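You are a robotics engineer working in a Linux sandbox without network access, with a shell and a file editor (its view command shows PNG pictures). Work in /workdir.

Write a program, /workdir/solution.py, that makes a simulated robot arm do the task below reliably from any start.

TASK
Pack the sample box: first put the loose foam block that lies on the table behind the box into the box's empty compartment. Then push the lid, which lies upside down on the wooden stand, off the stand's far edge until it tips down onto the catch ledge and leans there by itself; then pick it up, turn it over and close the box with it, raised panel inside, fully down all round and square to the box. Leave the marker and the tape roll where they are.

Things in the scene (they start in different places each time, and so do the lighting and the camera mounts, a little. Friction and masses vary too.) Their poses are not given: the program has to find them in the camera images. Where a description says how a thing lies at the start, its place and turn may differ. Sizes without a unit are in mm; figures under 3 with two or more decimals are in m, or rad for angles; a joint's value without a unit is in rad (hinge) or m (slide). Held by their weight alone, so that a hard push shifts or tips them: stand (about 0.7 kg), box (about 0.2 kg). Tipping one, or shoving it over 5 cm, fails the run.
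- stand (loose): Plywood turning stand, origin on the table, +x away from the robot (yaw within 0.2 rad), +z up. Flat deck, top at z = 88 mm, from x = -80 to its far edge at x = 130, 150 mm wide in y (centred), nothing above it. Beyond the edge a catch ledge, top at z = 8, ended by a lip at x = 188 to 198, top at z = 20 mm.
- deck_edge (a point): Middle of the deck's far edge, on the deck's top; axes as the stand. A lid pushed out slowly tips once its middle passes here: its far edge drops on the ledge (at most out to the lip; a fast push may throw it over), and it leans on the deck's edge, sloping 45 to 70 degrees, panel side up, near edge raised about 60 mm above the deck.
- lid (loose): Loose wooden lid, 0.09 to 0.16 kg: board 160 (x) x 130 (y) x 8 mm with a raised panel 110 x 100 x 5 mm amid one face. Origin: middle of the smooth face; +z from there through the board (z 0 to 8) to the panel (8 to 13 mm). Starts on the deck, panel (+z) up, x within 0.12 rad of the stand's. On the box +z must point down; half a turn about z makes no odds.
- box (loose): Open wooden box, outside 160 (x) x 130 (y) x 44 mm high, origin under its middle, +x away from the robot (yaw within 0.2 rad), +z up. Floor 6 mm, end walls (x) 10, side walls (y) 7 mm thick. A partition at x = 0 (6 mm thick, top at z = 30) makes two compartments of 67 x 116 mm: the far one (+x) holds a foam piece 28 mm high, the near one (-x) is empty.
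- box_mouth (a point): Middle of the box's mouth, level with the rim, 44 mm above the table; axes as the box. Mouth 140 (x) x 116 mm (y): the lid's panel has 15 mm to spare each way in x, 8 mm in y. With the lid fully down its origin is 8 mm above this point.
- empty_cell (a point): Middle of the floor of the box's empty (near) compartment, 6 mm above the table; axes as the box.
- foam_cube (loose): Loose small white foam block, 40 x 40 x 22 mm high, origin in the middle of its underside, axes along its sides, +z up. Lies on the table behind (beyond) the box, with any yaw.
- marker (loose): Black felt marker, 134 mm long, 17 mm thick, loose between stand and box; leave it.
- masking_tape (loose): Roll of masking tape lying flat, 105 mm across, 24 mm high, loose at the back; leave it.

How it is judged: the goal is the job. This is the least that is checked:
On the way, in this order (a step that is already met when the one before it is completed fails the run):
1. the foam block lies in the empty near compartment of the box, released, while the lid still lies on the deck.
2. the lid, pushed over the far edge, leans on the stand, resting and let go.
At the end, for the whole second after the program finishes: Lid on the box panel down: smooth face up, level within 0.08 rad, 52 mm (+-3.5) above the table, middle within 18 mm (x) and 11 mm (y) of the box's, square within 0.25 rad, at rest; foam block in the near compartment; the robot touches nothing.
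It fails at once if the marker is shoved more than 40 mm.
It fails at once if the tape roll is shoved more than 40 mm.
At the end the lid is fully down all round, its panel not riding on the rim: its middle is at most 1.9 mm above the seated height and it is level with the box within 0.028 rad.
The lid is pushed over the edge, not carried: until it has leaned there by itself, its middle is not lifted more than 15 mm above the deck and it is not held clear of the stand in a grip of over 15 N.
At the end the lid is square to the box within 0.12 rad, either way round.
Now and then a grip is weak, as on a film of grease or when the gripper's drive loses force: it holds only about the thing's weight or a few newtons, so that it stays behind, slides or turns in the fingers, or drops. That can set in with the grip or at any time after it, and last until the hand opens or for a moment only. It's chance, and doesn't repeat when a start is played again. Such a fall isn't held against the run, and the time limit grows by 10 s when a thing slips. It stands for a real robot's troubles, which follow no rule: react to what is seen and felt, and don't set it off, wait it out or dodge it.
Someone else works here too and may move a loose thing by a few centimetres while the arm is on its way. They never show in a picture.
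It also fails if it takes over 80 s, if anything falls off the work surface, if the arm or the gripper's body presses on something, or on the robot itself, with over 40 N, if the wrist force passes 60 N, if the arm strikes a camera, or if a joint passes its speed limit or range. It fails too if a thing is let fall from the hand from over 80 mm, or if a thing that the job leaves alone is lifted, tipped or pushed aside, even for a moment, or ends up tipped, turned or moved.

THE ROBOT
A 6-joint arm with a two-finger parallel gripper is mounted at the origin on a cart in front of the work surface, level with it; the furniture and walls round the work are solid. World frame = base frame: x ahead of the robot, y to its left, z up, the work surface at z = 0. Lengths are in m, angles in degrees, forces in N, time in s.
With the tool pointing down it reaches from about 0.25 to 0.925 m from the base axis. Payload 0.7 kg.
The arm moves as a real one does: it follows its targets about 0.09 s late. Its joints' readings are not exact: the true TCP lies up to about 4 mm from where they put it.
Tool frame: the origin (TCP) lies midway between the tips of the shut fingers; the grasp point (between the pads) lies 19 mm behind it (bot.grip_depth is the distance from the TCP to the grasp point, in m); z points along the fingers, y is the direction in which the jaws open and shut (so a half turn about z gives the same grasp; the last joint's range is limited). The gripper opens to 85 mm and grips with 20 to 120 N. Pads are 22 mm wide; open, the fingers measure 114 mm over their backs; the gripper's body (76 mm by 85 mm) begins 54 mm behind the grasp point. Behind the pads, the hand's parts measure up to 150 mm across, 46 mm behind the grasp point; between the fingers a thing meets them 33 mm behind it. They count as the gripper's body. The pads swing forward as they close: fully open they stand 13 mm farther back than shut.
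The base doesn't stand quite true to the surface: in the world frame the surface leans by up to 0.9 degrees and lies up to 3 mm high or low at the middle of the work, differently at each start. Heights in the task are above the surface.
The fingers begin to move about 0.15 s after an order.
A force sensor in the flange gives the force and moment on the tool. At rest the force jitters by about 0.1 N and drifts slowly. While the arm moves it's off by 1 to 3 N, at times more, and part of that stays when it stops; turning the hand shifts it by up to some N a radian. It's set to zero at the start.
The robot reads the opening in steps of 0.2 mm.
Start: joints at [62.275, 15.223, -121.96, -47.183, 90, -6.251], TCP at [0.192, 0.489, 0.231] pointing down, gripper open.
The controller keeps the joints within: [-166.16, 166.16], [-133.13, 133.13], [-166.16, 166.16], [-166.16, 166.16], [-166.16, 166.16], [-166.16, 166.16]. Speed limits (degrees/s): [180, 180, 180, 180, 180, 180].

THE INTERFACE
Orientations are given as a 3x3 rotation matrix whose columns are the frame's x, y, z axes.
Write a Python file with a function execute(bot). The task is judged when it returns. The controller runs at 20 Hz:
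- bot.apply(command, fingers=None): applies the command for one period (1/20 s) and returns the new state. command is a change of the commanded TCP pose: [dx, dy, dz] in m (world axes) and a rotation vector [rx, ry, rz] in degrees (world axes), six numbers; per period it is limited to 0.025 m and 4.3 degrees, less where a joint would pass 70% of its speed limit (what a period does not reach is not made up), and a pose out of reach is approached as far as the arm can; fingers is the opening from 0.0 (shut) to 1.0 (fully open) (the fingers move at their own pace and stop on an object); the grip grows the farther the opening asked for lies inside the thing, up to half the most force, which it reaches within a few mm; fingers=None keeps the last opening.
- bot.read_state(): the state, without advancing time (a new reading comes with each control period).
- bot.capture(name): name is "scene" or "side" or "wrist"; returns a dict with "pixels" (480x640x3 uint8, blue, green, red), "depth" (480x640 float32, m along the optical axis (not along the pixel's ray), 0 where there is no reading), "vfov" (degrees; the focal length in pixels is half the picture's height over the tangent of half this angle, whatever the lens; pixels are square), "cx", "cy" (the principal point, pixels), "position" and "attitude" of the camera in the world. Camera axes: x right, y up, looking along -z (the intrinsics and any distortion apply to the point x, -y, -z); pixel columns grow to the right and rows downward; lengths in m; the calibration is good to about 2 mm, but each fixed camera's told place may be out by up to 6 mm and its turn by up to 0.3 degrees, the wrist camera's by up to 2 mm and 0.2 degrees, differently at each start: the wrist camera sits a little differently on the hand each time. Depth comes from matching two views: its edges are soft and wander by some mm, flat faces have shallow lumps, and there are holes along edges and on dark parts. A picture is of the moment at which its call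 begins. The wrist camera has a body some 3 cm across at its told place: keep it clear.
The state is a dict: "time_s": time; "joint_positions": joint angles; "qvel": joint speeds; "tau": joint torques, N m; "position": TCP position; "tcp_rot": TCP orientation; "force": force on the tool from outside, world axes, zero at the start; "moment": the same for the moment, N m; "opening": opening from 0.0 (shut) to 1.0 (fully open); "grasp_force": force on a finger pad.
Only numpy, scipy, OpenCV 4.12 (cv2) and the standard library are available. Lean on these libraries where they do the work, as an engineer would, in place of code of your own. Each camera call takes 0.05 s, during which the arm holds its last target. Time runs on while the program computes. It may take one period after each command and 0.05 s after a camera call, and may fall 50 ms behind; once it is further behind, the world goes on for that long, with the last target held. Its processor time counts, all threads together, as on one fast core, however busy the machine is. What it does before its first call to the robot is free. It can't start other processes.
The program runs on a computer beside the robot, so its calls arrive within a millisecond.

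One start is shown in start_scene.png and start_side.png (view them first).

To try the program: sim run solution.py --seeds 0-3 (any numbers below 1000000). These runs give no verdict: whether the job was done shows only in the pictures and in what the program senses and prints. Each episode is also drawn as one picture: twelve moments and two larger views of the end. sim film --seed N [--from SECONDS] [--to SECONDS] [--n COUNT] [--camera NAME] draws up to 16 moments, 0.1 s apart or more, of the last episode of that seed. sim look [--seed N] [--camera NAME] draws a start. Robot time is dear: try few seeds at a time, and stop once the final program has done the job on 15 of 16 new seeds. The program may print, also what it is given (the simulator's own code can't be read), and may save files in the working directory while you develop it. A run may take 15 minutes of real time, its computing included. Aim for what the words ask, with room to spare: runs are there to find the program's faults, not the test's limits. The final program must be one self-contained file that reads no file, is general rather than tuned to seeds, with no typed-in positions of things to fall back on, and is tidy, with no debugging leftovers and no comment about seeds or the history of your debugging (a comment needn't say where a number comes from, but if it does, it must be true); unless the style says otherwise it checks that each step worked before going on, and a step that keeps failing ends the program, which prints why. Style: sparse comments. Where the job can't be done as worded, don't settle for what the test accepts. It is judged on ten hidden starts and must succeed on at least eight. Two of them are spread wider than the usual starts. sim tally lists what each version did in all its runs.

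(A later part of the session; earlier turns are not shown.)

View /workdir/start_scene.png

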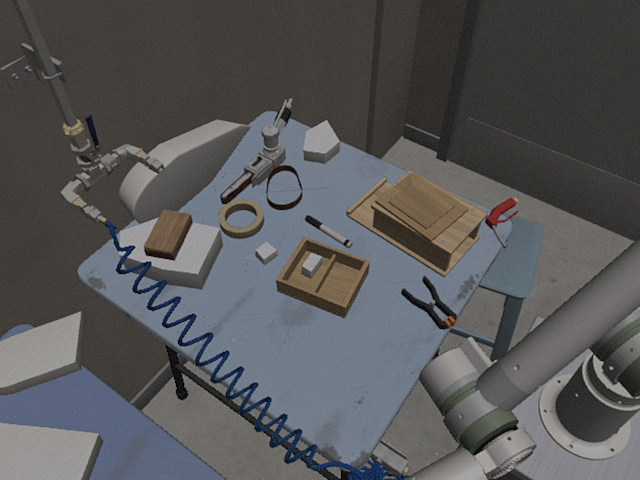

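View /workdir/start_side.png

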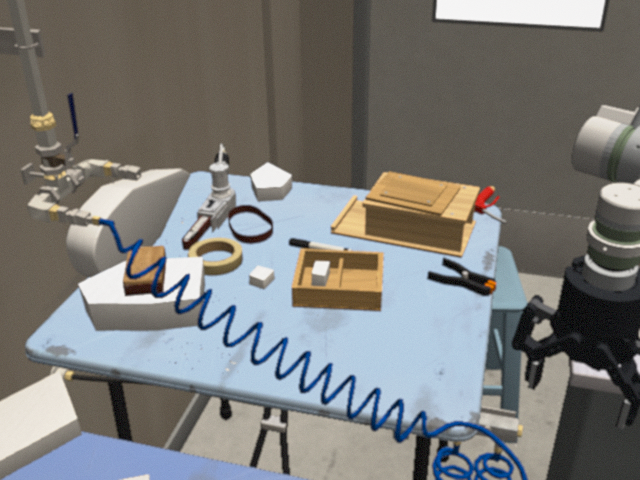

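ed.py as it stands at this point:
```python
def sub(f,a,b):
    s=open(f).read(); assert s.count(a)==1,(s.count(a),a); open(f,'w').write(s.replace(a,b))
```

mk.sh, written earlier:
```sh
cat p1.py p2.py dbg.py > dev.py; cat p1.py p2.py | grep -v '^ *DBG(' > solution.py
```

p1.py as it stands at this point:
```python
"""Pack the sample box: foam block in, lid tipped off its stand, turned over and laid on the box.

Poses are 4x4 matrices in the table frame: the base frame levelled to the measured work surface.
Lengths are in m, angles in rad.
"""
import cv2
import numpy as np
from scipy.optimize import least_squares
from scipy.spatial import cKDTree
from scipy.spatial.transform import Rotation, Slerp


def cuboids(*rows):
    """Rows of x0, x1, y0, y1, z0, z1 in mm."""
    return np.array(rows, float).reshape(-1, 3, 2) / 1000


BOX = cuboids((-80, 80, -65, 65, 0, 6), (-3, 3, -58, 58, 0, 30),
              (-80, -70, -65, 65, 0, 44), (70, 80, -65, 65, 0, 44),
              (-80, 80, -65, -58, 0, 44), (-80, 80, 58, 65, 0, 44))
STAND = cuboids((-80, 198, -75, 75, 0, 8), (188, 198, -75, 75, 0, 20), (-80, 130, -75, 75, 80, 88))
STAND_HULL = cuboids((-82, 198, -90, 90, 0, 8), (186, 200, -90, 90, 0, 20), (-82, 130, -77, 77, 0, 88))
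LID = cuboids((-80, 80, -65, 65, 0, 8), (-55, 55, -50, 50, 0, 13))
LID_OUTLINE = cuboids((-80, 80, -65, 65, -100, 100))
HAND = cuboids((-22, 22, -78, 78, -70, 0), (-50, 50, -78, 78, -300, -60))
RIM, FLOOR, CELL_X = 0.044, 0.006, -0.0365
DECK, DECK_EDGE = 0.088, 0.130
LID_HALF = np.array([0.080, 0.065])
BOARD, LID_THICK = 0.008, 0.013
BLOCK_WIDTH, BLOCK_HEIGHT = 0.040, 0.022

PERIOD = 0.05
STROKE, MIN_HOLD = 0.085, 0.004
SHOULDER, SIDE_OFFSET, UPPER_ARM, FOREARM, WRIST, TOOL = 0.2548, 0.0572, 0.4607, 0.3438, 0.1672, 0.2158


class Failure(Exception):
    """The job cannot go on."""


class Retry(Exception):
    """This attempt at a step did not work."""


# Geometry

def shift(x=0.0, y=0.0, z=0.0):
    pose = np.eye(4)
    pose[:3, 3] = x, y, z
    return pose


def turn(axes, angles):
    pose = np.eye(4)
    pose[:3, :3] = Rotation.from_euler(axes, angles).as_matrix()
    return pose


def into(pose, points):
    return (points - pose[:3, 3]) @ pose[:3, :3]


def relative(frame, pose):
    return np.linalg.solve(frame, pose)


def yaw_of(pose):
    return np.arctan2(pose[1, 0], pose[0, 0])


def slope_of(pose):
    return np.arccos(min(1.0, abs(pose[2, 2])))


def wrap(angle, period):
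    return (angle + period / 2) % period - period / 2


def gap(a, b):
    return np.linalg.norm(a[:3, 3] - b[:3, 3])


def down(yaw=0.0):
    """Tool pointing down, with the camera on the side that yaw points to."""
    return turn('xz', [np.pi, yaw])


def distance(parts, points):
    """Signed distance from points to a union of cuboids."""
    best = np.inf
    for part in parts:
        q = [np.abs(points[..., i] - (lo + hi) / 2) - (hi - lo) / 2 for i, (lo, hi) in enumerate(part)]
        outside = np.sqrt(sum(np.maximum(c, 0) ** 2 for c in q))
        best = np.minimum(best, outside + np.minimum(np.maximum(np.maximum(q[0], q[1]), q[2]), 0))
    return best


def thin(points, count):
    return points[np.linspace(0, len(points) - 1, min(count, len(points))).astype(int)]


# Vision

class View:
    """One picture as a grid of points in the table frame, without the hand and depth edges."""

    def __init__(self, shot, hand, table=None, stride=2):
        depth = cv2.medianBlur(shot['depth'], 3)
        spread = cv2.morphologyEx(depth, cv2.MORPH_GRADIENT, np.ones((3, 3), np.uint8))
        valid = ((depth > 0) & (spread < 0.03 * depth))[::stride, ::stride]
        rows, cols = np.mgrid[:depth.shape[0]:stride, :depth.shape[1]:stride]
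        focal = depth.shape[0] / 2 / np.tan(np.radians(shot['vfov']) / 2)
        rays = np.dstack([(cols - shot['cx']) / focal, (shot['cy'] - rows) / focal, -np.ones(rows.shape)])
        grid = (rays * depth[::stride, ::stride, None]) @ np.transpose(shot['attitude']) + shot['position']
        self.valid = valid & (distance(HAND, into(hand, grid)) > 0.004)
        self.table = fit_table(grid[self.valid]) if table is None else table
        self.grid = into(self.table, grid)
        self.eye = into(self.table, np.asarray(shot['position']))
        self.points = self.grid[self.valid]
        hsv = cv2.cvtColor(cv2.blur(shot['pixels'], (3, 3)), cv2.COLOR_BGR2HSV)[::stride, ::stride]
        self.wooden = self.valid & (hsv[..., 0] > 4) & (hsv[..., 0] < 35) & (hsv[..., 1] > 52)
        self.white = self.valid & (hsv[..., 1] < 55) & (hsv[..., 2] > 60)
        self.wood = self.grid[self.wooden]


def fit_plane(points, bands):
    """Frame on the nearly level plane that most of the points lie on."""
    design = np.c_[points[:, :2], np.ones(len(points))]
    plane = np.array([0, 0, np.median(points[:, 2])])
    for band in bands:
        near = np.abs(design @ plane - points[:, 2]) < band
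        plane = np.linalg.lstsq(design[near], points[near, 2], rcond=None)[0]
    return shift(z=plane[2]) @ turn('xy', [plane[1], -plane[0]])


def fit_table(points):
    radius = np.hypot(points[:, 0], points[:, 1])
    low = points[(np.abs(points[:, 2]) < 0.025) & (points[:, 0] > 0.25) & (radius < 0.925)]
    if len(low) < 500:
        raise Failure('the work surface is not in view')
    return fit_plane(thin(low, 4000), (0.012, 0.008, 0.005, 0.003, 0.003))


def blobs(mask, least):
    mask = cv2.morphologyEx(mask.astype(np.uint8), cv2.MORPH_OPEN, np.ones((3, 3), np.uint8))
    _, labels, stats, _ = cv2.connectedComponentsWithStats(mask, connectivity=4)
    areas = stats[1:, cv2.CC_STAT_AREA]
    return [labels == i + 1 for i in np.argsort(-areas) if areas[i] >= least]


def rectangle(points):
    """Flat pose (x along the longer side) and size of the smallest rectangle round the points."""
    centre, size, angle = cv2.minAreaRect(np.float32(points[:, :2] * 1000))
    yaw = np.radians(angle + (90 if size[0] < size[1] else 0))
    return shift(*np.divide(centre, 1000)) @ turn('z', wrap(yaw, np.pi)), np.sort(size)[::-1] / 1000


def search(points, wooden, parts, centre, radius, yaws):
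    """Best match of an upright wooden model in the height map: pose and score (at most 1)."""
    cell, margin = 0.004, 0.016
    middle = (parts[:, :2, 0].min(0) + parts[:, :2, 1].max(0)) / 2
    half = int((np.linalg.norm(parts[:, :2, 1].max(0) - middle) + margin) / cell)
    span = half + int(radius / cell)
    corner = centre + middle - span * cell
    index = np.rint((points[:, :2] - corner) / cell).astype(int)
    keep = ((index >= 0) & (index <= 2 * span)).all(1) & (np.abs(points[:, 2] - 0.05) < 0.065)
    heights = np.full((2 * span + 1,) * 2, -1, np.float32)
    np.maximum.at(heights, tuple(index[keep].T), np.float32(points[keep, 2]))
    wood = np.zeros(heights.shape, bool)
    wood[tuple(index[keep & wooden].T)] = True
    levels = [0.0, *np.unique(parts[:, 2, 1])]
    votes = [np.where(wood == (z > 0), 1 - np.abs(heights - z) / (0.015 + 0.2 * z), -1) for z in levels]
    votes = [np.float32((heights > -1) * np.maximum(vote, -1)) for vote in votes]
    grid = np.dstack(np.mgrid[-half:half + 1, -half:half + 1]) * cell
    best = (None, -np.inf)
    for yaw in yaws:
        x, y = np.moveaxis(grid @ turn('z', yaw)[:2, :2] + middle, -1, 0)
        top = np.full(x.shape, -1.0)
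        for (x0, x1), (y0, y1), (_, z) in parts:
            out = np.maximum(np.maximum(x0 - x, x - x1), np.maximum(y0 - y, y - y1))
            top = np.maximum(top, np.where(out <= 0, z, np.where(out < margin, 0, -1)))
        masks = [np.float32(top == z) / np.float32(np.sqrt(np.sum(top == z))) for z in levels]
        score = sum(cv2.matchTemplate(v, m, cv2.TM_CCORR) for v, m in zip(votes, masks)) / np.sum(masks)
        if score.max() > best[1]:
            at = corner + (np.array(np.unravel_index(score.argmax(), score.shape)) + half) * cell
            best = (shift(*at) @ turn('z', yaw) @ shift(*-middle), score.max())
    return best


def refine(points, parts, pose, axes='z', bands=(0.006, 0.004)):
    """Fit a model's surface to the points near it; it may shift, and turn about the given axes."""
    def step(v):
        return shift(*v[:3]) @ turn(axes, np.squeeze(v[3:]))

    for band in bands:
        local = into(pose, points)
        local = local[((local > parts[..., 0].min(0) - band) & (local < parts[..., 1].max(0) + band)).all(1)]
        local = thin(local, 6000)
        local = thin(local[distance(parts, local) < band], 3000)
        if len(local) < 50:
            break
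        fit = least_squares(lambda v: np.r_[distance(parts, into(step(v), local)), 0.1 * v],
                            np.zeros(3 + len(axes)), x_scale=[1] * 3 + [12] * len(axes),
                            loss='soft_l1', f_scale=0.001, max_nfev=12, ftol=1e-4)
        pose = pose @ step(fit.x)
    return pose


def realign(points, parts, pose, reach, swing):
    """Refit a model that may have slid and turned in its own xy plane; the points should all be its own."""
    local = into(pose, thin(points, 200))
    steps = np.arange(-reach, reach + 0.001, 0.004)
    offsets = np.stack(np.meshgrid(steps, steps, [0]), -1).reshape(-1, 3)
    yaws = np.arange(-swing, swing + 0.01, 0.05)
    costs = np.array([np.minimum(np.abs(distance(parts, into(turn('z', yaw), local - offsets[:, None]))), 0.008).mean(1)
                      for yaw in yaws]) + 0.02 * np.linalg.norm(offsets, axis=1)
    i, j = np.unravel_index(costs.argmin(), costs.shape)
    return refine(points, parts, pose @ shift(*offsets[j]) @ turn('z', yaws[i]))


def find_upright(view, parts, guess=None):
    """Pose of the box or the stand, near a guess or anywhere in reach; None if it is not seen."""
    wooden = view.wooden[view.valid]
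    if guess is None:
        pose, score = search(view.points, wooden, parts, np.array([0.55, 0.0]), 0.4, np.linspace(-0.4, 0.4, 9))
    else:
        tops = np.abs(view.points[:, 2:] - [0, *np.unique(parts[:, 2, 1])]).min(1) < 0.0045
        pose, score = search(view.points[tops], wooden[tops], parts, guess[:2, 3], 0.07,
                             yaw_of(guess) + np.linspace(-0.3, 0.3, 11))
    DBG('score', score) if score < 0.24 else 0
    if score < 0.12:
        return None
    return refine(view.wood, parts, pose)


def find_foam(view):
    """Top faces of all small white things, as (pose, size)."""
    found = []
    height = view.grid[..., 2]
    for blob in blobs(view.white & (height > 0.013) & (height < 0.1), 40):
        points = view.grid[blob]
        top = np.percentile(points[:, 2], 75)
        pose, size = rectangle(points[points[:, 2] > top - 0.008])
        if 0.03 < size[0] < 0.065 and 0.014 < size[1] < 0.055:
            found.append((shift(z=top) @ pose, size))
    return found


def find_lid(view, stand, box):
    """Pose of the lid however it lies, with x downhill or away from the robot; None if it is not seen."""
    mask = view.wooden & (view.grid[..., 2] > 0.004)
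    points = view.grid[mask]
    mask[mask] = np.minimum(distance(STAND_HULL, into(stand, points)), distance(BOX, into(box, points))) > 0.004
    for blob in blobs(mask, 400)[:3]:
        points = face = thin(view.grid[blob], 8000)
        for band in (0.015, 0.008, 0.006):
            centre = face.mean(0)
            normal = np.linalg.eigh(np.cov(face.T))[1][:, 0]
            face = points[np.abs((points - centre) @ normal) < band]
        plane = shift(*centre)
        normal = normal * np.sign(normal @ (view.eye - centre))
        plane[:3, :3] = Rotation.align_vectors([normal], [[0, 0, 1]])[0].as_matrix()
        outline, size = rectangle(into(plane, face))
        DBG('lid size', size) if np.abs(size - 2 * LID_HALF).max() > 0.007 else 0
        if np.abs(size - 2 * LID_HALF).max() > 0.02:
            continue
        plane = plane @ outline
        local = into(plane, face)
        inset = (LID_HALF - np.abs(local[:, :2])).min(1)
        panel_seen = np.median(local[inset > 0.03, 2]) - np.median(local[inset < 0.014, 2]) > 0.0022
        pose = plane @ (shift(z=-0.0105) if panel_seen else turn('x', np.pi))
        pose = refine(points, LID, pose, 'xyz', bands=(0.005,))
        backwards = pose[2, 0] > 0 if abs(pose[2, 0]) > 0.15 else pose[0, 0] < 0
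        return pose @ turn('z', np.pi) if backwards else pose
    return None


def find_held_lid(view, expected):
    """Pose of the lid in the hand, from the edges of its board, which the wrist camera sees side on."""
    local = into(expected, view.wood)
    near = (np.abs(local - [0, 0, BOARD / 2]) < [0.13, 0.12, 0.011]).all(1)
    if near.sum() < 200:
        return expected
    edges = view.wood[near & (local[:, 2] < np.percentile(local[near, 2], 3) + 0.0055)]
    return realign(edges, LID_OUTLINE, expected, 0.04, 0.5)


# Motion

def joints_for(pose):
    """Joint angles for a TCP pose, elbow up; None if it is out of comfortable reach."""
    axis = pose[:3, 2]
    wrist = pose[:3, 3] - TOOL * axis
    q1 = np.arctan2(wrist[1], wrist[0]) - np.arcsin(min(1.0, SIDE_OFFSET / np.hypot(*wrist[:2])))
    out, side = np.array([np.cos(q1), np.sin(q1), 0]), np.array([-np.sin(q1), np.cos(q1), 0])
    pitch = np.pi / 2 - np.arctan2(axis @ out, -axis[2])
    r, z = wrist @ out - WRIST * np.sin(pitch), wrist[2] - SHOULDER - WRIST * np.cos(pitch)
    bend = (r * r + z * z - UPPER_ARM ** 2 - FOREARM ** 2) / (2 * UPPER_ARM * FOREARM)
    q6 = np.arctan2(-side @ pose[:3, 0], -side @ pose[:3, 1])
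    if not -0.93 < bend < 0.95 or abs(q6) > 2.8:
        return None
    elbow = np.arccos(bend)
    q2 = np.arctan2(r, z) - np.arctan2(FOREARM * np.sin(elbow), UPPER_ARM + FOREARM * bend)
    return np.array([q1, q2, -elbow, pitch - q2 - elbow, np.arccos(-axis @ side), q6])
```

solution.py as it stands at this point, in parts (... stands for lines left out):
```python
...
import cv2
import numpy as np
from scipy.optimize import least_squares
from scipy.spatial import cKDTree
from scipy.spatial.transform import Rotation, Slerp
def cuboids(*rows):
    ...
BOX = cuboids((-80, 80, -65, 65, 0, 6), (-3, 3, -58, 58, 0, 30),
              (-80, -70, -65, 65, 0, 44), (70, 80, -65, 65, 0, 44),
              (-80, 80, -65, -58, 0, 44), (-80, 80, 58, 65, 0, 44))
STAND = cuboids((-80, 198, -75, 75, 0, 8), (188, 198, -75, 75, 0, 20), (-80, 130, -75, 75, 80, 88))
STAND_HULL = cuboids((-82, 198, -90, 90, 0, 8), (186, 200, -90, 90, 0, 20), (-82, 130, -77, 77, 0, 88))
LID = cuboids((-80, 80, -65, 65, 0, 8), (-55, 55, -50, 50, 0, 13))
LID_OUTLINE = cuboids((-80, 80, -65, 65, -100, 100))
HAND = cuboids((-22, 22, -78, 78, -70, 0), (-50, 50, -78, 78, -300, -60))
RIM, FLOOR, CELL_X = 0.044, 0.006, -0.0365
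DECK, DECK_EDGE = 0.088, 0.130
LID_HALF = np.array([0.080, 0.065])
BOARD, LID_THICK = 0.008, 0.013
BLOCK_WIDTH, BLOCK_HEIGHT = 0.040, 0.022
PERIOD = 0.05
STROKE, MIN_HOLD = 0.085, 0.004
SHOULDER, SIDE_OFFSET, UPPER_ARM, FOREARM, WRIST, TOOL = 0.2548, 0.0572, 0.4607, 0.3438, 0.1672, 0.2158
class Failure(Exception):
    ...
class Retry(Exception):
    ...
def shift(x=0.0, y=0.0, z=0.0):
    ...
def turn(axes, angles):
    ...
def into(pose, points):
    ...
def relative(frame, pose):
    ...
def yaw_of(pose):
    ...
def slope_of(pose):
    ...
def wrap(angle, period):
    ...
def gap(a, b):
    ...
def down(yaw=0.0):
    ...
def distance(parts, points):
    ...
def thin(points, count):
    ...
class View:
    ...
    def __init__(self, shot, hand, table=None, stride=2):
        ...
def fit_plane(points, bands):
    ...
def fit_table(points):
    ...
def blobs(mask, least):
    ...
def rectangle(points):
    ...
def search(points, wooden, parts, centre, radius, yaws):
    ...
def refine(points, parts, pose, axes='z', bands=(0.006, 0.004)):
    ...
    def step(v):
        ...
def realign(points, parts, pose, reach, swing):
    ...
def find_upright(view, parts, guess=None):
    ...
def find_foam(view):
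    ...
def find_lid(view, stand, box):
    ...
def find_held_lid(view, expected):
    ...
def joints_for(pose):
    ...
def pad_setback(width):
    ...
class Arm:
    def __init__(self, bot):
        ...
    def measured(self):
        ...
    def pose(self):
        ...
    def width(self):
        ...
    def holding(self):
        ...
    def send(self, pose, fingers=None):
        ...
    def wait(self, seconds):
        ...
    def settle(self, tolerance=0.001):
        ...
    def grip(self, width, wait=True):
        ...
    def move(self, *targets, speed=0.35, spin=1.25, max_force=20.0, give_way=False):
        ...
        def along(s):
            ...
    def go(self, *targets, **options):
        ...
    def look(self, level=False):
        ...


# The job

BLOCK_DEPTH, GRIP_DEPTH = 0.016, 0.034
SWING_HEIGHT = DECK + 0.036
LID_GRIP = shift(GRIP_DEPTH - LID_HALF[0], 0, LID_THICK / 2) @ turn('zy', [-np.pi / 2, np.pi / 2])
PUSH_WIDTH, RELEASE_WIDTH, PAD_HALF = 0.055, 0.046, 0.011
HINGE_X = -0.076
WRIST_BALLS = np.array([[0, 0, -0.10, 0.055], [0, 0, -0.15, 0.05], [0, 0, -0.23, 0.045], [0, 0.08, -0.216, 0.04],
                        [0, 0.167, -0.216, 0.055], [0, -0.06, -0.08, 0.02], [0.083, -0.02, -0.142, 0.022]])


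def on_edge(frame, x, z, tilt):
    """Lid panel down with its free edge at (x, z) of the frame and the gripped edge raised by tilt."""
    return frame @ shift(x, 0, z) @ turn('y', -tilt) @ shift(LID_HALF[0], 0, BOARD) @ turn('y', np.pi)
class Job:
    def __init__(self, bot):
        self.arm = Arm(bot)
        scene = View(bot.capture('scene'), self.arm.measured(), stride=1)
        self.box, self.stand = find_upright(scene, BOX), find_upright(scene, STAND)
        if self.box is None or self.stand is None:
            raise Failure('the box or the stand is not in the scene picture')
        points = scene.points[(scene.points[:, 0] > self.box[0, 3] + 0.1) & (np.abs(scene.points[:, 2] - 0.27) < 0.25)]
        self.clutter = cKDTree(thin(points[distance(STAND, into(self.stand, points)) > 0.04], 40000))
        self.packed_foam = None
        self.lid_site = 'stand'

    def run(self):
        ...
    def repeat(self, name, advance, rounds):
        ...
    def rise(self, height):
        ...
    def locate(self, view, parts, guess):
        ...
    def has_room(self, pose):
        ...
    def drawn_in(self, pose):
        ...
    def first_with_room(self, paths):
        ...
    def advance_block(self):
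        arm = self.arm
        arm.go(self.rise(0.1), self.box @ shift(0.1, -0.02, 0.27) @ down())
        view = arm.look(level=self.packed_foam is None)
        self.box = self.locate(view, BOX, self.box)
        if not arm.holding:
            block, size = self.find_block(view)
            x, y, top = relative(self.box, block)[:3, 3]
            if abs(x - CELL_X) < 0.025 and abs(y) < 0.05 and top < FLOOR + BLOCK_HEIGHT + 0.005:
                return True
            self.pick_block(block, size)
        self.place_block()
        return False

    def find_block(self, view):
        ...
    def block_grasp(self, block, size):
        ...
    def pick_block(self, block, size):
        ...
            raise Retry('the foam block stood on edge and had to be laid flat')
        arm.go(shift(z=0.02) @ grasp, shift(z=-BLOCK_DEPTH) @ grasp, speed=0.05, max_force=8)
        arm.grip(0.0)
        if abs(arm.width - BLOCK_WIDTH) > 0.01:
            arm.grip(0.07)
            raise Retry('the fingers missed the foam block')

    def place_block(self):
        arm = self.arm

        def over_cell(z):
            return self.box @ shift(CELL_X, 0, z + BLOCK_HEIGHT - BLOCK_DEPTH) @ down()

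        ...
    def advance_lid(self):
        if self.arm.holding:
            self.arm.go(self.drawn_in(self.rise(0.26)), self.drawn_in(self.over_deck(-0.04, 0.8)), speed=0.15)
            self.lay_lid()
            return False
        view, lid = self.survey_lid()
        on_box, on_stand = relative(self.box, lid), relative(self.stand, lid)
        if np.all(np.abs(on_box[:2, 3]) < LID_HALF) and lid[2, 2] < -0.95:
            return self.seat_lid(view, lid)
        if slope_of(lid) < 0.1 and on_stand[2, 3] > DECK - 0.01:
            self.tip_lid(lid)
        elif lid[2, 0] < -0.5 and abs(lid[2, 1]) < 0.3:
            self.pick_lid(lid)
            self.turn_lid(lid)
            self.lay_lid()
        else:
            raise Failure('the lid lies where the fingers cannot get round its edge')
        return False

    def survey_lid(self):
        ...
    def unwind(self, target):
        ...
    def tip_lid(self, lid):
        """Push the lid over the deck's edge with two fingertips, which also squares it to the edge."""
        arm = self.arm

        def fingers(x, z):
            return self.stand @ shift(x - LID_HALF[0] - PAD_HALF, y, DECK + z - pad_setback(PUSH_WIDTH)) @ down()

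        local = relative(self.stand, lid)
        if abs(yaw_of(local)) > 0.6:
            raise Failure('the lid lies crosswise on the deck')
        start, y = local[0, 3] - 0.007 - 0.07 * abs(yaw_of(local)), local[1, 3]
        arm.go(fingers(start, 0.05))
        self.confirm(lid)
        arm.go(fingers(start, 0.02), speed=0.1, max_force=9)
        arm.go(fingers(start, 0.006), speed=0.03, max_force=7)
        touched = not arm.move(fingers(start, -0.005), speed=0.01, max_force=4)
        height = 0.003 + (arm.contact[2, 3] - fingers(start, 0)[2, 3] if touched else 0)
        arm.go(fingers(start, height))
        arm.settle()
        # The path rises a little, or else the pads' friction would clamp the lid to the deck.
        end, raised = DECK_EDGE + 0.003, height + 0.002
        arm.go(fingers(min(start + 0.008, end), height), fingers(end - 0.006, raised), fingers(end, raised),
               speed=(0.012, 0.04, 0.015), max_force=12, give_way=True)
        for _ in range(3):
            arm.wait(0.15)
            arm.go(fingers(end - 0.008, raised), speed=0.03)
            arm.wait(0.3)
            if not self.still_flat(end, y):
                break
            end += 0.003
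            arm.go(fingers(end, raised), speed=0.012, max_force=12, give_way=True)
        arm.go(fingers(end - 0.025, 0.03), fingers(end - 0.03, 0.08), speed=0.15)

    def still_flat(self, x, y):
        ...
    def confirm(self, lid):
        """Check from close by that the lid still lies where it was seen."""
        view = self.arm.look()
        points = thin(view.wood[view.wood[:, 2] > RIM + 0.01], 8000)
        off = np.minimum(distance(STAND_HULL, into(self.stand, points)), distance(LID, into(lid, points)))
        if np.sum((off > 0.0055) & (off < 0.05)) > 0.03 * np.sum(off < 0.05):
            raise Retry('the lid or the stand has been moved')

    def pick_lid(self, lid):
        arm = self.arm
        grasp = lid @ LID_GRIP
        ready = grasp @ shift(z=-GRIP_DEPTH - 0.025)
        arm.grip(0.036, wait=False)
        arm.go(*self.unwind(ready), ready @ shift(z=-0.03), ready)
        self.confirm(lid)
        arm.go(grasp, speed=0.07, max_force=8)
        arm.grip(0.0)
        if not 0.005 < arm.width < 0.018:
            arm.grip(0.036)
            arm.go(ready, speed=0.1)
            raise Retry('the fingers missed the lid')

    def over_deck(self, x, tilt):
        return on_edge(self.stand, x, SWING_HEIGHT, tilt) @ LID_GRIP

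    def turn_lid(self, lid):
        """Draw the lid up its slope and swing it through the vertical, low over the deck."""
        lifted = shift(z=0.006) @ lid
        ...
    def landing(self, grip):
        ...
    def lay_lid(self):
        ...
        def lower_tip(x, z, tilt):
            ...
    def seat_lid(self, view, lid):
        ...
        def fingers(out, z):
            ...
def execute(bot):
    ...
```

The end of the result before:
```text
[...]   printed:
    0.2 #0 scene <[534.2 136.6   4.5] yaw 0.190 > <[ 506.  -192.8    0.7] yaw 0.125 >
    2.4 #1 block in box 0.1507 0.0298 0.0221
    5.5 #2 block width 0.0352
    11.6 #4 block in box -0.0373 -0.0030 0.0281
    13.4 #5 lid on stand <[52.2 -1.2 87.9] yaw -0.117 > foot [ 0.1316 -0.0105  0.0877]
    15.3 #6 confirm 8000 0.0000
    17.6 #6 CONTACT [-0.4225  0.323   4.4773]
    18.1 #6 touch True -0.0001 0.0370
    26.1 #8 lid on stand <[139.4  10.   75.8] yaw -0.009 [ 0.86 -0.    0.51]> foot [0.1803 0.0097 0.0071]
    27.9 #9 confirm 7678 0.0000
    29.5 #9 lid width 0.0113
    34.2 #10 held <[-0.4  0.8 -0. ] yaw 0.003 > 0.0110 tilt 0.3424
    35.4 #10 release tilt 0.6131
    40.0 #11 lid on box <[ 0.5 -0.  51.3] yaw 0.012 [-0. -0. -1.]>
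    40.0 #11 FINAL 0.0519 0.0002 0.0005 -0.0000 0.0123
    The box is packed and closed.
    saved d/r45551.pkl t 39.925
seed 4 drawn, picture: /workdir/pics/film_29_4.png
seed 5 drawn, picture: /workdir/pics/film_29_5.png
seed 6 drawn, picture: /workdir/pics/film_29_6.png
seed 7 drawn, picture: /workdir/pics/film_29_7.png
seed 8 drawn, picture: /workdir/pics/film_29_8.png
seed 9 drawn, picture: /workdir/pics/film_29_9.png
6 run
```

```bash
cd /workdir; sed -i "s/fingers(start, 0.006), speed=0.03/fingers(start, 0.008), speed=0.03/" p2.py; sh mk.sh; cat > inj.py <<'E'

_ap=_Rec.apply;_T={}
def _arm(name,key):
    o=getattr(Job,name)
    def f(s,*a):
        if key in CFG: _T['t']=len(_B[0].log)+int(CFG.pop(key)/.05)
        return o(s,*a)
    setattr(Job,name,f)
_arm('place_block','block');_arm('turn_lid','lid')
def _apply(s,c,f=None):
    n=len(s.log)-_T.get('t',1e9)
    if n==0: f=s.log[-1]['opening']+.03;DBG('INJECT')
    if n==CFG.get('dur',10) and _J[0].arm.squeezing: f=0.
    return _ap(s,c,f)
_Rec.apply=_apply
_ld=Job.landing
def _landing(s,g):
    b=s.box;o=CFG.get('off',(0,0,0));s.box=b@shift(*o[:2])@turn('z',o[2]);r=_ld(s,g);s.box=b;return r
Job.landing=_landing
E
cat > ri.sh <<'E'
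(cat dev.py; echo "CFG=dict($2)"; cat inj.py) > devi.py; echo "== $2"; sim run devi.py --seeds $1 | grep -vE 'confirm.* 0.0000|touch True|scene <|1 run|release tilt'
E
sh ri.sh 10 "block=0.5,off=(0,.013,0)"; sh ri.sh 11 "lid=0.3,off=(.02,0,.1)"; sh ri.sh 12 "block=0.9,lid=1.9"; sh ri.sh 13 "lid=1.2"
```

```text
== block=0.5,off=(0,.013,0)
seed 10: ran (46.44 s, 0.29 s of it while the program computed)
  peaks (forces smoothed over 0.04 s; joint_speed as a share of its limit): {'wrist_N': 12.55, 'joint_speed': 0.51}
  printed:
    3.1 #1 block in box 0.1497 0.0199 0.0223
    6.2 #2 block width 0.0355
    6.7 #2 INJECT
    12.2 #4 block in box -0.0380 0.0003 0.0281
    14.3 #5 lid on stand <[77.7  4.8 87.9] yaw 0.017 > foot [0.1577 0.0062 0.0881]
    18.3 #6 CONTACT [-1.4189 -0.4863  4.4721]
    26.0 #8 lid size [0.1489 0.1286]
    26.0 #8 lid on stand <[139.7   2.7  75.3] yaw -0.009 [0.84 0.   0.54]> foot [0.1827 0.0023 0.0078]
    29.5 #9 lid width 0.0113
    34.2 #10 held <[-1.2 -1.2 -0. ] yaw -0.001 > 0.0113 tilt 0.3424
    39.9 #11 lid on box <[ 6.9 10.  55.3] yaw -0.052 [ 0.    0.04 -1.  ]>
    39.9 #11 FINAL 0.0547 0.0429 0.0069 0.0100 -0.0519
    45.1 #12 lid on box <[ 8.8  3.7 52.4] yaw -0.008 [ 0. -0. -1.]>
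    45.1 #12 FINAL 0.0519 0.0009 0.0088 0.0037 -0.0082
    The box is packed and closed.
    saved d/r43879.pkl t 45.0917
seed 10 drawn, picture: /workdir/pics/film_30_10.png
== lid=0.3,off=(.02,0,.1)
seed 11: ran (62.77 s, 0.37 s of it while the program computed)
  peaks (forces smoothed over 0.04 s; joint_speed as a share of its limit): {'wrist_N': 15.24, 'joint_speed': 0.51}
  printed:
    2.5 #1 block in box 0.1441 0.0248 0.0222
    5.7 #2 block width 0.0357
    11.5 #4 block in box -0.0379 -0.0019 0.0280
    13.4 #5 lid on stand <[41.5 -8.6 88. ] yaw -0.036 > foot [ 0.1215 -0.0115  0.0878]
    17.5 #6 CONTACT [-3.8305  3.2639 10.6122]
    23.3 #7 further
    28.5 #9 lid on stand <[137.2  -5.   80. ] yaw 0.003 [ 0.77 -0.    0.64]> foot [ 0.1881 -0.0049  0.0182]
    32.0 #10 lid width 0.0113
    32.3 #10 INJECT
    closing the box: it slipped out of the fingers
    34.7 #11 lid on stand <[136.9  -1.1  80. ] yaw 0.010 [ 0.79 -0.    0.61]> foot [ 0.1856 -0.0006  0.0166]
    38.2 #12 lid width 0.0113
    43.3 #13 held <[ 2.8 -0.5 -0. ] yaw -0.004 > 0.0108 tilt 0.3890
    49.1 #14 lid on box <[17.7 -6.5 53.9] yaw 0.145 [ 0.05 -0.06 -1.  ]>
    49.1 #14 FINAL 0.0559 0.0872 0.0177 -0.0065 0.1447
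    54.3 #15 lid on box <[16.8  2.7 53.1] yaw 0.008 [ 0.04  0.   -1.  ]>
    54.3 #15 FINAL 0.0550 0.0385 0.0168 0.0027 0.0084
    61.4 #16 lid on box <[-3.2  2.1 50.1] yaw 0.003 [-0.  0. -1.]>
    61.4 #16 FINAL 0.0520 0.0013 -0.0032 0.0021 0.0031
    The box is packed and closed.
    saved d/r85017.pkl t 61.3583
seed 11 drawn, picture: /workdir/pics/film_31_11.png
== block=0.9,lid=1.9
seed 12: ran (41.14 s, 0.39 s of it while the program computed)
  peaks (forces smoothed over 0.04 s; joint_speed as a share of its limit): {'wrist_N': 13.8, 'joint_speed': 0.5}
  printed:
    2.4 #1 block in box 0.1390 -0.0045 0.0221
    5.5 #2 block width 0.0350
    6.4 #2 INJECT
    11.3 #4 block in box -0.0396 -0.0010 0.0281
    13.2 #5 lid on stand <[73.1 -8.8 87.9] yaw -0.096 > foot [ 0.1527 -0.0164  0.0882]
    17.6 #6 CONTACT [-6.3611  3.7817 12.3343]
    25.5 #8 lid on stand <[135.6  -0.8  78.6] yaw -0.004 [ 0.89 -0.    0.47]> foot [ 0.1729 -0.001   0.0078]
    28.8 #9 lid width 0.0110
    30.7 #9 INJECT
    33.7 #10 held <[12.4  1.7 -0. ] yaw -0.003 > 0.0066 tilt 0.3423
    34.4 #11 held <[12.4  1.8 -0. ] yaw -0.002 > 0.0066 tilt 0.3422
    39.8 #12 lid on box <[ 0.9 -0.1 52.5] yaw -0.003 [ 0. -0. -1.]>
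    39.8 #12 FINAL 0.0519 0.0010 0.0009 -0.0001 -0.0031
    The box is packed and closed.
    saved d/r27259.pkl t 39.7917
seed 12 drawn, picture: /workdir/pics/film_32_12.png
== lid=1.2
seed 13: ran (62.35 s, 0.35 s of it while the program computed)
  peaks (forces smoothed over 0.04 s; joint_speed as a share of its limit): {'wrist_N': 15.35, 'joint_speed': 0.51}
  printed:
    2.4 #1 block in box 0.1436 0.0194 0.0222
    5.5 #2 block width 0.0352
    11.4 #4 block in box -0.0387 -0.0027 0.0278
    13.3 #5 lid on stand <[79.1 -4.3 88. ] yaw -0.096 > foot [ 0.1588 -0.012   0.0879]
    17.6 #6 CONTACT [-7.8647  2.869  12.9987]
    25.6 #8 lid size [0.1499 0.1297]
    25.6 #8 lid on stand <[139.3   4.   75.2] yaw -0.004 [ 0.85 -0.    0.53]> foot [0.1816 0.0038 0.0073]
    28.9 #9 lid width 0.0113
    30.1 #9 INJECT
    closing the box: it slipped out of the fingers
    31.9 #10 lid on stand <[-31.2   4.2  88.5] yaw -0.011 > foot [0.0488 0.0033 0.0883]
    36.8 #11 touch False 0.0000 -0.0390
    46.8 #13 lid size [0.1492 0.1295]
    46.8 #13 lid on stand <[139.8   5.9  75.1] yaw 0.001 [ 0.85 -0.    0.53]> foot [0.1825 0.006  0.0075]
    50.1 #14 lid width 0.0113
    55.4 #15 held <[-0.  -0.3 -0. ] yaw -0.004 > 0.0113 tilt 0.3887
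    61.0 #16 lid on box <[-0.5 -0.3 50. ] yaw -0.001 [-0.  0. -1.]>
    61.0 #16 FINAL 0.0521 0.0012 -0.0005 -0.0003 -0.0011
    The box is packed and closed.
    saved d/r15570.pkl t 60.9333
seed 13 drawn, picture: /workdir/pics/film_33_13.png
```

```bash
cd /workdir; cat > e6.py <<'E'
from ed import sub
f='p2.py'
def between(f,a,b,new):
    s=open(f).read(); i=s.index(a); j=s.index(b,i); open(f,'w').write(s[:i]+new+s[j:])
sub(f,"DECK_EDGE + 0.003,","DECK_EDGE + 0.004,")
between(f,"    def pick_lid","    def over_deck",'''    def straddle(self, lid):
        """Bring the open fingers round the lid's raised edge."""
        arm = self.arm
        ready = lid @ LID_GRIP @ STAND_OFF
        arm.grip(STRADDLE_WIDTH, wait=False)
        arm.go(*self.unwind(ready), ready @ shift(z=-0.03), ready)
        self.confirm(lid)
        if not arm.move(lid @ LID_GRIP, speed=0.06, max_force=8):
            self.let_go()
            raise Retry('the fingers ran into the lid')

    def let_go(self):
        self.arm.grip(STRADDLE_WIDTH)
        self.arm.go(self.arm.pose @ STAND_OFF, speed=0.1)

    def ease_off_lip(self, lid):
        """Steepen the lid about the deck's edge, loose between the fingers, so that its foot drops on the ledge."""
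        self.eased = True
        self.straddle(lid)
        self.arm.grip(LID_THICK)
        edge = self.stand @ shift(DECK_EDGE, 0, DECK)
        arc = [edge @ turn('y', angle) @ relative(edge, lid) @ LID_GRIP
               for angle in np.linspace(0, 1.16 - slope_of(lid), 4)[1:]]
        self.arm.move(*arc, spin=0.3, max_force=10)
        self.let_go()

    def pick_lid(self, lid):
        self.straddle(lid)
        self.arm.grip(0.0)
        DBG('lid width', self.arm.width)
        if not MIN_HOLD < self.arm.width < LID_THICK + 0.005:
            self.let_go()
            raise Retry('the fingers missed the lid')

''')
sub(f,"HINGE_X = -0.076\n","STAND_OFF = shift(z=-GRIP_DEPTH - 0.025)\nHINGE_X = -0.076\n")
sub(f,"PUSH_WIDTH, RELEASE_WIDTH, PAD_HALF = 0.055,","PUSH_WIDTH, STRADDLE_WIDTH, RELEASE_WIDTH, PAD_HALF = 0.055, 0.036,")
sub(f,"        self.eased = True\n","")
sub(f,"        self.lid_site = 'stand'\n","        self.lid_site = 'stand'\n        self.has_leaned = False\n")
sub(f,"""            self.pick_lid(lid)
            self.turn_lid(lid)
            self.lay_lid()
""","""            first_lean, self.has_leaned = not self.has_leaned, True
            if first_lean and (on_stand @ shift(LID_HALF[0]))[2, 3] > LEDGE + 0.004:
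                self.ease_off_lip(lid)
            else:
                self.pick_lid(lid)
                self.turn_lid(lid)
                self.lay_lid()
""")
sub('p1.py',"DECK, DECK_EDGE = 0.088, 0.130","DECK, DECK_EDGE, LEDGE = 0.088, 0.130, 0.008")
sub('inj.py',"+.03;","+(.1 if s.log[-1]['opening']>.3 else .03);")
E
python3 e6.py; sh mk.sh; sh ri.sh 11 "block=0.5"; sh ri.sh 1 "block=1.0"; sh ri.sh 14 "block=0.8,lid=1.9,dur=30";  sh ri.sh 15 "block=1.3,lid=3.2,dur=60"
```

```text
== block=0.5
seed 11: ran (55.83 s, 0.48 s of it while the program computed)
  peaks (forces smoothed over 0.04 s; joint_speed as a share of its limit): {'wrist_N': 15.45, 'joint_speed': 0.51}
  printed:
    2.6 #1 block in box 0.1443 0.0252 0.0220
    5.7 #2 block width 0.0357
    6.2 #2 INJECT
    packing the foam block: it slipped out of the fingers
    8.4 #3 block in box 0.1152 0.0225 0.0221
    11.7 #4 block width 0.0355
    17.5 #6 block in box -0.0360 -0.0016 0.0280
    19.5 #7 lid on stand <[41.  -8.5 88. ] yaw -0.037 > foot [ 0.1209 -0.0114  0.0879]
    23.7 #8 CONTACT [-5.3464  4.1211 11.5162]
    32.4 #10 lid on stand <[136.2  -6.2  80. ] yaw 0.000 [ 0.8  -0.    0.59]> foot [ 0.1838 -0.0062  0.0157]
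    36.1 #11 CONTACT [-5.0876  0.1415  9.5073]
    40.0 #12 lid on stand <[136.5  -6.3  79.9] yaw 0.007 [ 0.8 -0.   0.6]> foot [ 0.1843 -0.006   0.0158]
    43.6 #13 lid width 0.0113
    48.7 #14 held <[ 0.4 -0.2  0. ] yaw -0.001 > 0.0113 tilt 0.3424
    54.5 #15 lid on box <[ 2.9  2.  50.2] yaw 0.019 [-0.  0. -1.]>
    54.5 #15 FINAL 0.0520 0.0009 0.0029 0.0020 0.0189
    The box is packed and closed.
    saved d/r85017.pkl t 54.4083
seed 11 drawn, picture: /workdir/pics/film_34_11.png
== block=1.0
seed 1: ran (38.83 s, 0.33 s of it while the program computed)
  peaks (forces smoothed over 0.04 s; joint_speed as a share of its limit): {'wrist_N': 12.44, 'joint_speed': 0.51}
  printed:
    2.3 #1 block in box 0.1506 -0.0109 0.0221
    5.4 #2 block width 0.0352
    6.4 #2 INJECT
    packing the foam block: it slipped out of the fingers
    8.7 #4 block in box -0.0243 -0.0015 0.0284
    10.4 #5 lid on stand <[31.5  2.9 87.7] yaw -0.041 > foot [ 0.1114 -0.0003  0.0879]
    14.7 #6 CONTACT [-2.1916  1.0598  5.7661]
    23.4 #8 lid on stand <[136.5   7.9  77.7] yaw -0.000 [0.87 0.   0.49]> foot [0.1759 0.0079 0.008 ]
    26.9 #9 lid width 0.0113
    31.8 #10 held <[-1.4  0.1  0. ] yaw -0.000 > 0.0113 tilt 0.3423
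    37.5 #11 lid on box <[ 2.5 -1.2 53.1] yaw -0.007 [ 0. -0. -1.]>
    37.5 #11 FINAL 0.0519 0.0007 0.0025 -0.0012 -0.0071
    The box is packed and closed.
    saved d/r59999.pkl t 37.4833
seed 1 drawn, picture: /workdir/pics/film_35_1.png
== block=0.8,lid=1.9,dur=30
seed 14: ran (12.42 s, 0.23 s of it while the program computed)
  peaks (forces smoothed over 0.04 s; joint_speed as a share of its limit): {'wrist_N': 12.15, 'joint_speed': 0.42}
  printed:
    2.2 #1 block in box 0.1489 -0.0053 0.0221
    5.4 #2 block width 0.0350
    6.2 #2 INJECT
    packing the foam block: it slipped out of the fingers
    packing the foam block: the foam block is not in view
    packing the foam block: the foam block is not in view
    packing the foam block: the foam block is not in view
    packing the foam block: the foam block is not in view
    Stopped: packing the foam block keeps failing: the foam block is not in view
    saved d/r58160.pkl t 11.075
seed 14 drawn, picture: /workdir/pics/film_36_14.png
== block=1.3,lid=3.2,dur=60
seed 15: ran (41.89 s, 0.29 s of it while the program computed)
  peaks (forces smoothed over 0.04 s; joint_speed as a share of its limit): {'wrist_N': 39.16, 'joint_speed': 0.5}
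  printed:
    3.1 #1 block in box 0.1532 -0.0282 0.0224
    6.3 #2 block width 0.0352
    7.6 #2 INJECT
    9.6 #3 CONTACT [-9.2238  2.0082 21.6696]
    12.6 #4 block in box -0.0399 -0.0123 0.0282
    14.5 #5 lid on stand <[78.6  3.6 88. ] yaw 0.019 > foot [0.1586 0.0051 0.0885]
    18.7 #6 CONTACT [-6.1049 -0.7804 10.5157]
    26.5 #8 lid on stand <[136.8   0.3  77.3] yaw -0.008 [0.86 0.   0.51]> foot [0.1773 0.     0.0083]
    30.0 #9 lid width 0.0113
    33.2 #9 INJECT
    34.9 #10 held <[-1.9 -0.9  0. ] yaw 0.005 > 0.0136 tilt 0.3424
    40.6 #11 lid on box <[ 2.7  2.7 54.1] yaw 0.035 [ 0.01  0.   -1.  ]>
    40.6 #11 FINAL 0.0519 0.0010 0.0027 0.0027 0.0348
    The box is packed and closed.
    saved d/r56354.pkl t 40.5417
seed 15 drawn, picture: /workdir/pics/film_37_15.png
```

```bash
cd /workdir; python3 -c "
exec(open('lib.py').read())
S,L=load('r85017');trace(L,34.8,37.6,2);a=[S[10][1]['pixels'],S[11][1]['pixels']]
S,L=load('r58160');a+=[S[-1][1]['pixels']];v=vw(S[-1]);h=v.grid[...,2]
for b in blobs(v.white&(h>.013)&(h<.1),40): p=into(S[-1][3]['box'],v.grid[b]);print(b.sum(),p.min(0),p.max(0))
S,L=load('r56354');trace(L,9.3,10.4);a+=[S[3][1]['pixels']]
S,L=load('r45551');a+=[S[2][1]['pixels'],S[3][1]['pixels']]
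cv2.imwrite('d/a.png',np.vstack([np.hstack(a[:3]),np.hstack(a[3:])]))"
```

View /workdir/d/a.png

```text
34.82 [ 551.7 -266.4  146.8] [-2.7  0.4  4.4] [-2.   4.6 -0.3] [-0.02  0.38 -0.03] 35.9 0.0
34.92 [ 555.2 -266.5  142. ] [-2.7  0.4  4.3] [-2.1  3.2 -0.6] [ 0.    0.37 -0.04] 35.9 0.0
35.02 [ 558.8 -266.6  137.3] [-2.7  0.4  4.3] [-2.3  4.4 -0.6] [-0.01  0.38 -0.04] 35.9 0.0
35.12 [ 562.3 -266.7  132.6] [-2.7  0.4  4.3] [-2.2  4.4 -0.1] [-0.    0.39 -0.03] 35.9 0.0
35.22 [ 565.8 -266.8  127.9] [-2.7  0.4  4.3] [-2.8  5.1 -1. ] [ 0.01  0.39 -0.02] 35.9 0.0
35.32 [ 569.2 -266.9  123.3] [-2.   0.4  3.2] [-2.6  3.5 -0.9] [-0.    0.38 -0.04] 35.9 0.0
35.42 [ 571.6 -266.9  119.8] [-1.   0.4  1.7] [-3.5  4.  -2.1] [ 0.01  0.38 -0.04] 35.9 0.0
35.52 [ 572.8 -266.9  118.1] [-0.1  0.4  0.4] [-2.5  3.9 -1.1] [-0.    0.38 -0.03] 35.9 0.0
35.62 [ 573.1 -266.9  117.9] [0.1 0.3 0.3] [-3.1  4.5 -0.5] [-0.01  0.38 -0.04] 35.9 0.0
35.72 [ 573.1 -266.9  117.9] [0.1 0.3 0.3] [-3.1  4.7 -0.5] [ 0.    0.38 -0.03] 22.8 0.0
35.82 [ 573.4 -267.1  118.5] [0.5 0.2 0.8] [0.5 4.8 1.4] [ 0.07 -0.38  0.08] 13.2 8.7
35.92 [ 573.6 -267.1  118.5] [0.7 0.2 0.9] [0.1 4.6 0.6] [ 0.02 -0.3   0.01] 13.2 8.3
36.02 [ 573.6 -267.1  118.5] [0.6 0.2 0.9] [0.3 4.5 0.4] [ 0.01 -0.29  0.01] 13.2 8.3
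36.12 [ 573.6 -267.1  118.3] [0.3 0.2 0.5] [-5.1  4.6  9.9] [ 0.12 -0.72  0.12] 13.2 11.4
36.22 [ 573.8 -267.1  118.4] [0.8 0.2 0.7] [-5.3  4.5  7. ] [ 0.1  -0.5   0.12] 13.2 14.4
36.32 [ 574.  -267.1  118.8] [1.1 0.2 1.2] [-1.1  3.4 -0.9] [-0.1   0.01 -0.09] 13.2 4.7
36.42 [ 574.2 -266.9  118.9] [1.3 0.4 1.3] [-2.3  3.  -1. ] [-0.12  0.2  -0.14] 13.2 2.2
36.52 [ 574.3 -266.7  119. ] [1.4 0.5 1.3] [-2.5  3.6 -0.7] [-0.1   0.3  -0.11] 12.9 1.4
36.62 [ 574.4 -266.7  119. ] [1.4 0.6 1.3] [-3.4  3.  -0.6] [-0.1   0.33 -0.12] 12.9 1.2
36.72 [ 574.4 -266.6  119. ] [1.5 0.7 1.3] [-3.7  3.2 -0. ] [-0.09  0.35 -0.12] 12.9 1.0
36.82 [ 574.3 -266.5  118.9] [1.4 0.8 1.3] [-2.3  1.7 -0.1] [-0.19  0.11 -0.2 ] 12.9 1.7
36.92 [ 574.  -266.1  118.6] [1.1 1.2 1. ] [-3.   2.8 -1.7] [ 0.01  0.37 -0.05] 19.0 0.0
37.02 [ 573.7 -265.9  118.2] [0.7 1.4 0.6] [-2.9  3.7 -1.2] [ 0.01  0.39 -0.03] 33.6 0.0
37.12 [ 573.6 -266.   118.2] [0.6 1.3 0.5] [-2.7  4.  -1.4] [ 0.01  0.38 -0.03] 35.9 0.0
37.22 [ 573.3 -266.5  118.2] [0.4 0.8 0.5] [-2.8  3.9 -0.8] [ 0.    0.38 -0.03] 35.9 0.0
37.32 [ 572.9 -266.7  118. ] [ 1.4  0.5 -1.7] [-2.8  4.  -0.2] [-0.01  0.37 -0.04] 35.9 0.0
37.42 [ 570.6 -266.3  117.6] [ 2.5  0.7 -6.7] [-2.2  4.5 -1.9] [-0.    0.41 -0.02] 35.9 0.0
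37.52 [ 566.7 -266.2  122.4] [ 4.   0.6 -9.2] [-3.4  2.9 -2.2] [ 0.01  0.4  -0.02] 35.9 0.0
873 [ 0.0034 -0.0413  0.013 ] [0.051  0.0412 0.0349]
235 [ 0.009  -0.2124  0.013 ] [ 0.0802 -0.1855  0.0173]
9.32 [ 502.  -153.8   32.7] [-0.  -0.3  3.7] [ 1.2 -2.7  0.1] [ 0.05  0.02 -0.07] 43.7 0.0
9.38 [ 501.9 -153.8   30.8] [-0.1 -0.4  3.7] [ 0.2 -1.7  0.9] [ 0.06 -0.02 -0.06] 43.7 0.0
9.43 [ 501.9 -153.7   28.8] [-0.1 -0.4  3.7] [ 0.5 -1.5  1.3] [ 0.06 -0.02 -0.06] 43.7 0.0
9.47 [ 501.8 -153.7   26.8] [-0.2 -0.4  3.6] [ 1.1 -2.3  0.3] [ 0.05  0.02 -0.08] 43.7 0.0
9.53 [ 501.7 -153.7   24.8] [-0.3 -0.3  3.6] [ 1.  -1.8  1.5] [ 0.06  0.02 -0.07] 43.7 0.0
9.57 [ 501.6 -153.6   22.8] [-0.4 -0.3  3.6] [ 0.3 -2.7  0.6] [ 0.04  0.01 -0.07] 43.7 0.0
9.62 [ 501.8 -154.    21.3] [-0.2 -0.8  4.1] [-7.8  0.  22.4] [ 0.03  1.59 -0.25] 43.7 10.4
9.68 [ 502.3 -155.    21. ] [ 0.4 -1.8  1.9] [-20.1   3.2  39.7] [ 0.12  3.99 -0.53] 43.7 19.6
9.72 [ 502.3 -155.1   21. ] [ 0.3 -1.7 -0.1] [-17.6   2.5  37.3] [ 0.1   3.44 -0.47] 43.7 18.1
9.78 [ 502.2 -154.9   21.2] [ 0.2 -1.6 -1.9] [-11.7   0.7  24.8] [ 0.16  2.39 -0.34] 43.7 11.8
9.82 [ 501.7 -154.3   21.4] [-0.3 -1.  -3.6] [-0.7 -0.3  8.6] [ 0.22  0.36 -0.1 ] 43.7 3.9
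9.88 [ 500.9 -153.8   21.7] [-1.1 -0.4 -5.3] [ 1.2 -2.4 -0.3] [ 0.05  0.02 -0.07] 43.7 0.0
9.93 [ 500.4 -153.6   22.7] [-1.6 -0.2 -6.3] [ 1.1 -1.3  0.7] [ 0.05  0.01 -0.07] 43.7 0.0
9.97 [ 500.3 -153.6   24.6] [-1.7 -0.1 -6.4] [ 1.4 -1.8  0.7] [ 0.05  0.01 -0.08] 43.7 0.0
10.03 [ 500.5 -153.5   27. ] [-1.5 -0.  -6. ] [ 1.6 -1.5  0.6] [ 0.04  0.   -0.05] 43.7 0.0
10.07 [ 500.8 -153.6   29.6] [-1.2 -0.1 -3.4] [ 1.9 -1.7  1.1] [ 0.03  0.01 -0.05] 43.7 0.0
10.12 [ 501.2 -153.8   31.7] [-0.7 -0.2 -1.3] [-0.  -2.3  0.7] [ 0.04  0.01 -0.06] 43.7 0.0
10.18 [ 501.5 -153.8   32.6] [-0.5 -0.3 -0.3] [ 0.7 -1.8  0.4] [ 0.04 -0.   -0.05] 43.7 0.0
10.22 [ 501.5 -153.8   32.9] [-0.5 -0.3 -0.1] [ 1.  -1.5  0.7] [ 0.03  0.01 -0.06] 43.7 0.0
10.28 [ 501.4 -153.7   32.9] [-0.6 -0.2 -0.1] [ 1.1 -1.5  0.6] [ 0.04  0.01 -0.05] 43.7 0.0
10.32 [ 501.4 -153.7   32.8] [-0.6 -0.2 -0.1] [ 0.8 -1.5  0.6] [ 0.04  0.   -0.05] 43.7 0.0
10.38 [ 501.4 -153.7   32.9] [-0.6 -0.2 -0.1] [ 0.8 -1.8  0.5] [ 0.04  0.02 -0.05] 43.7 0.0
```

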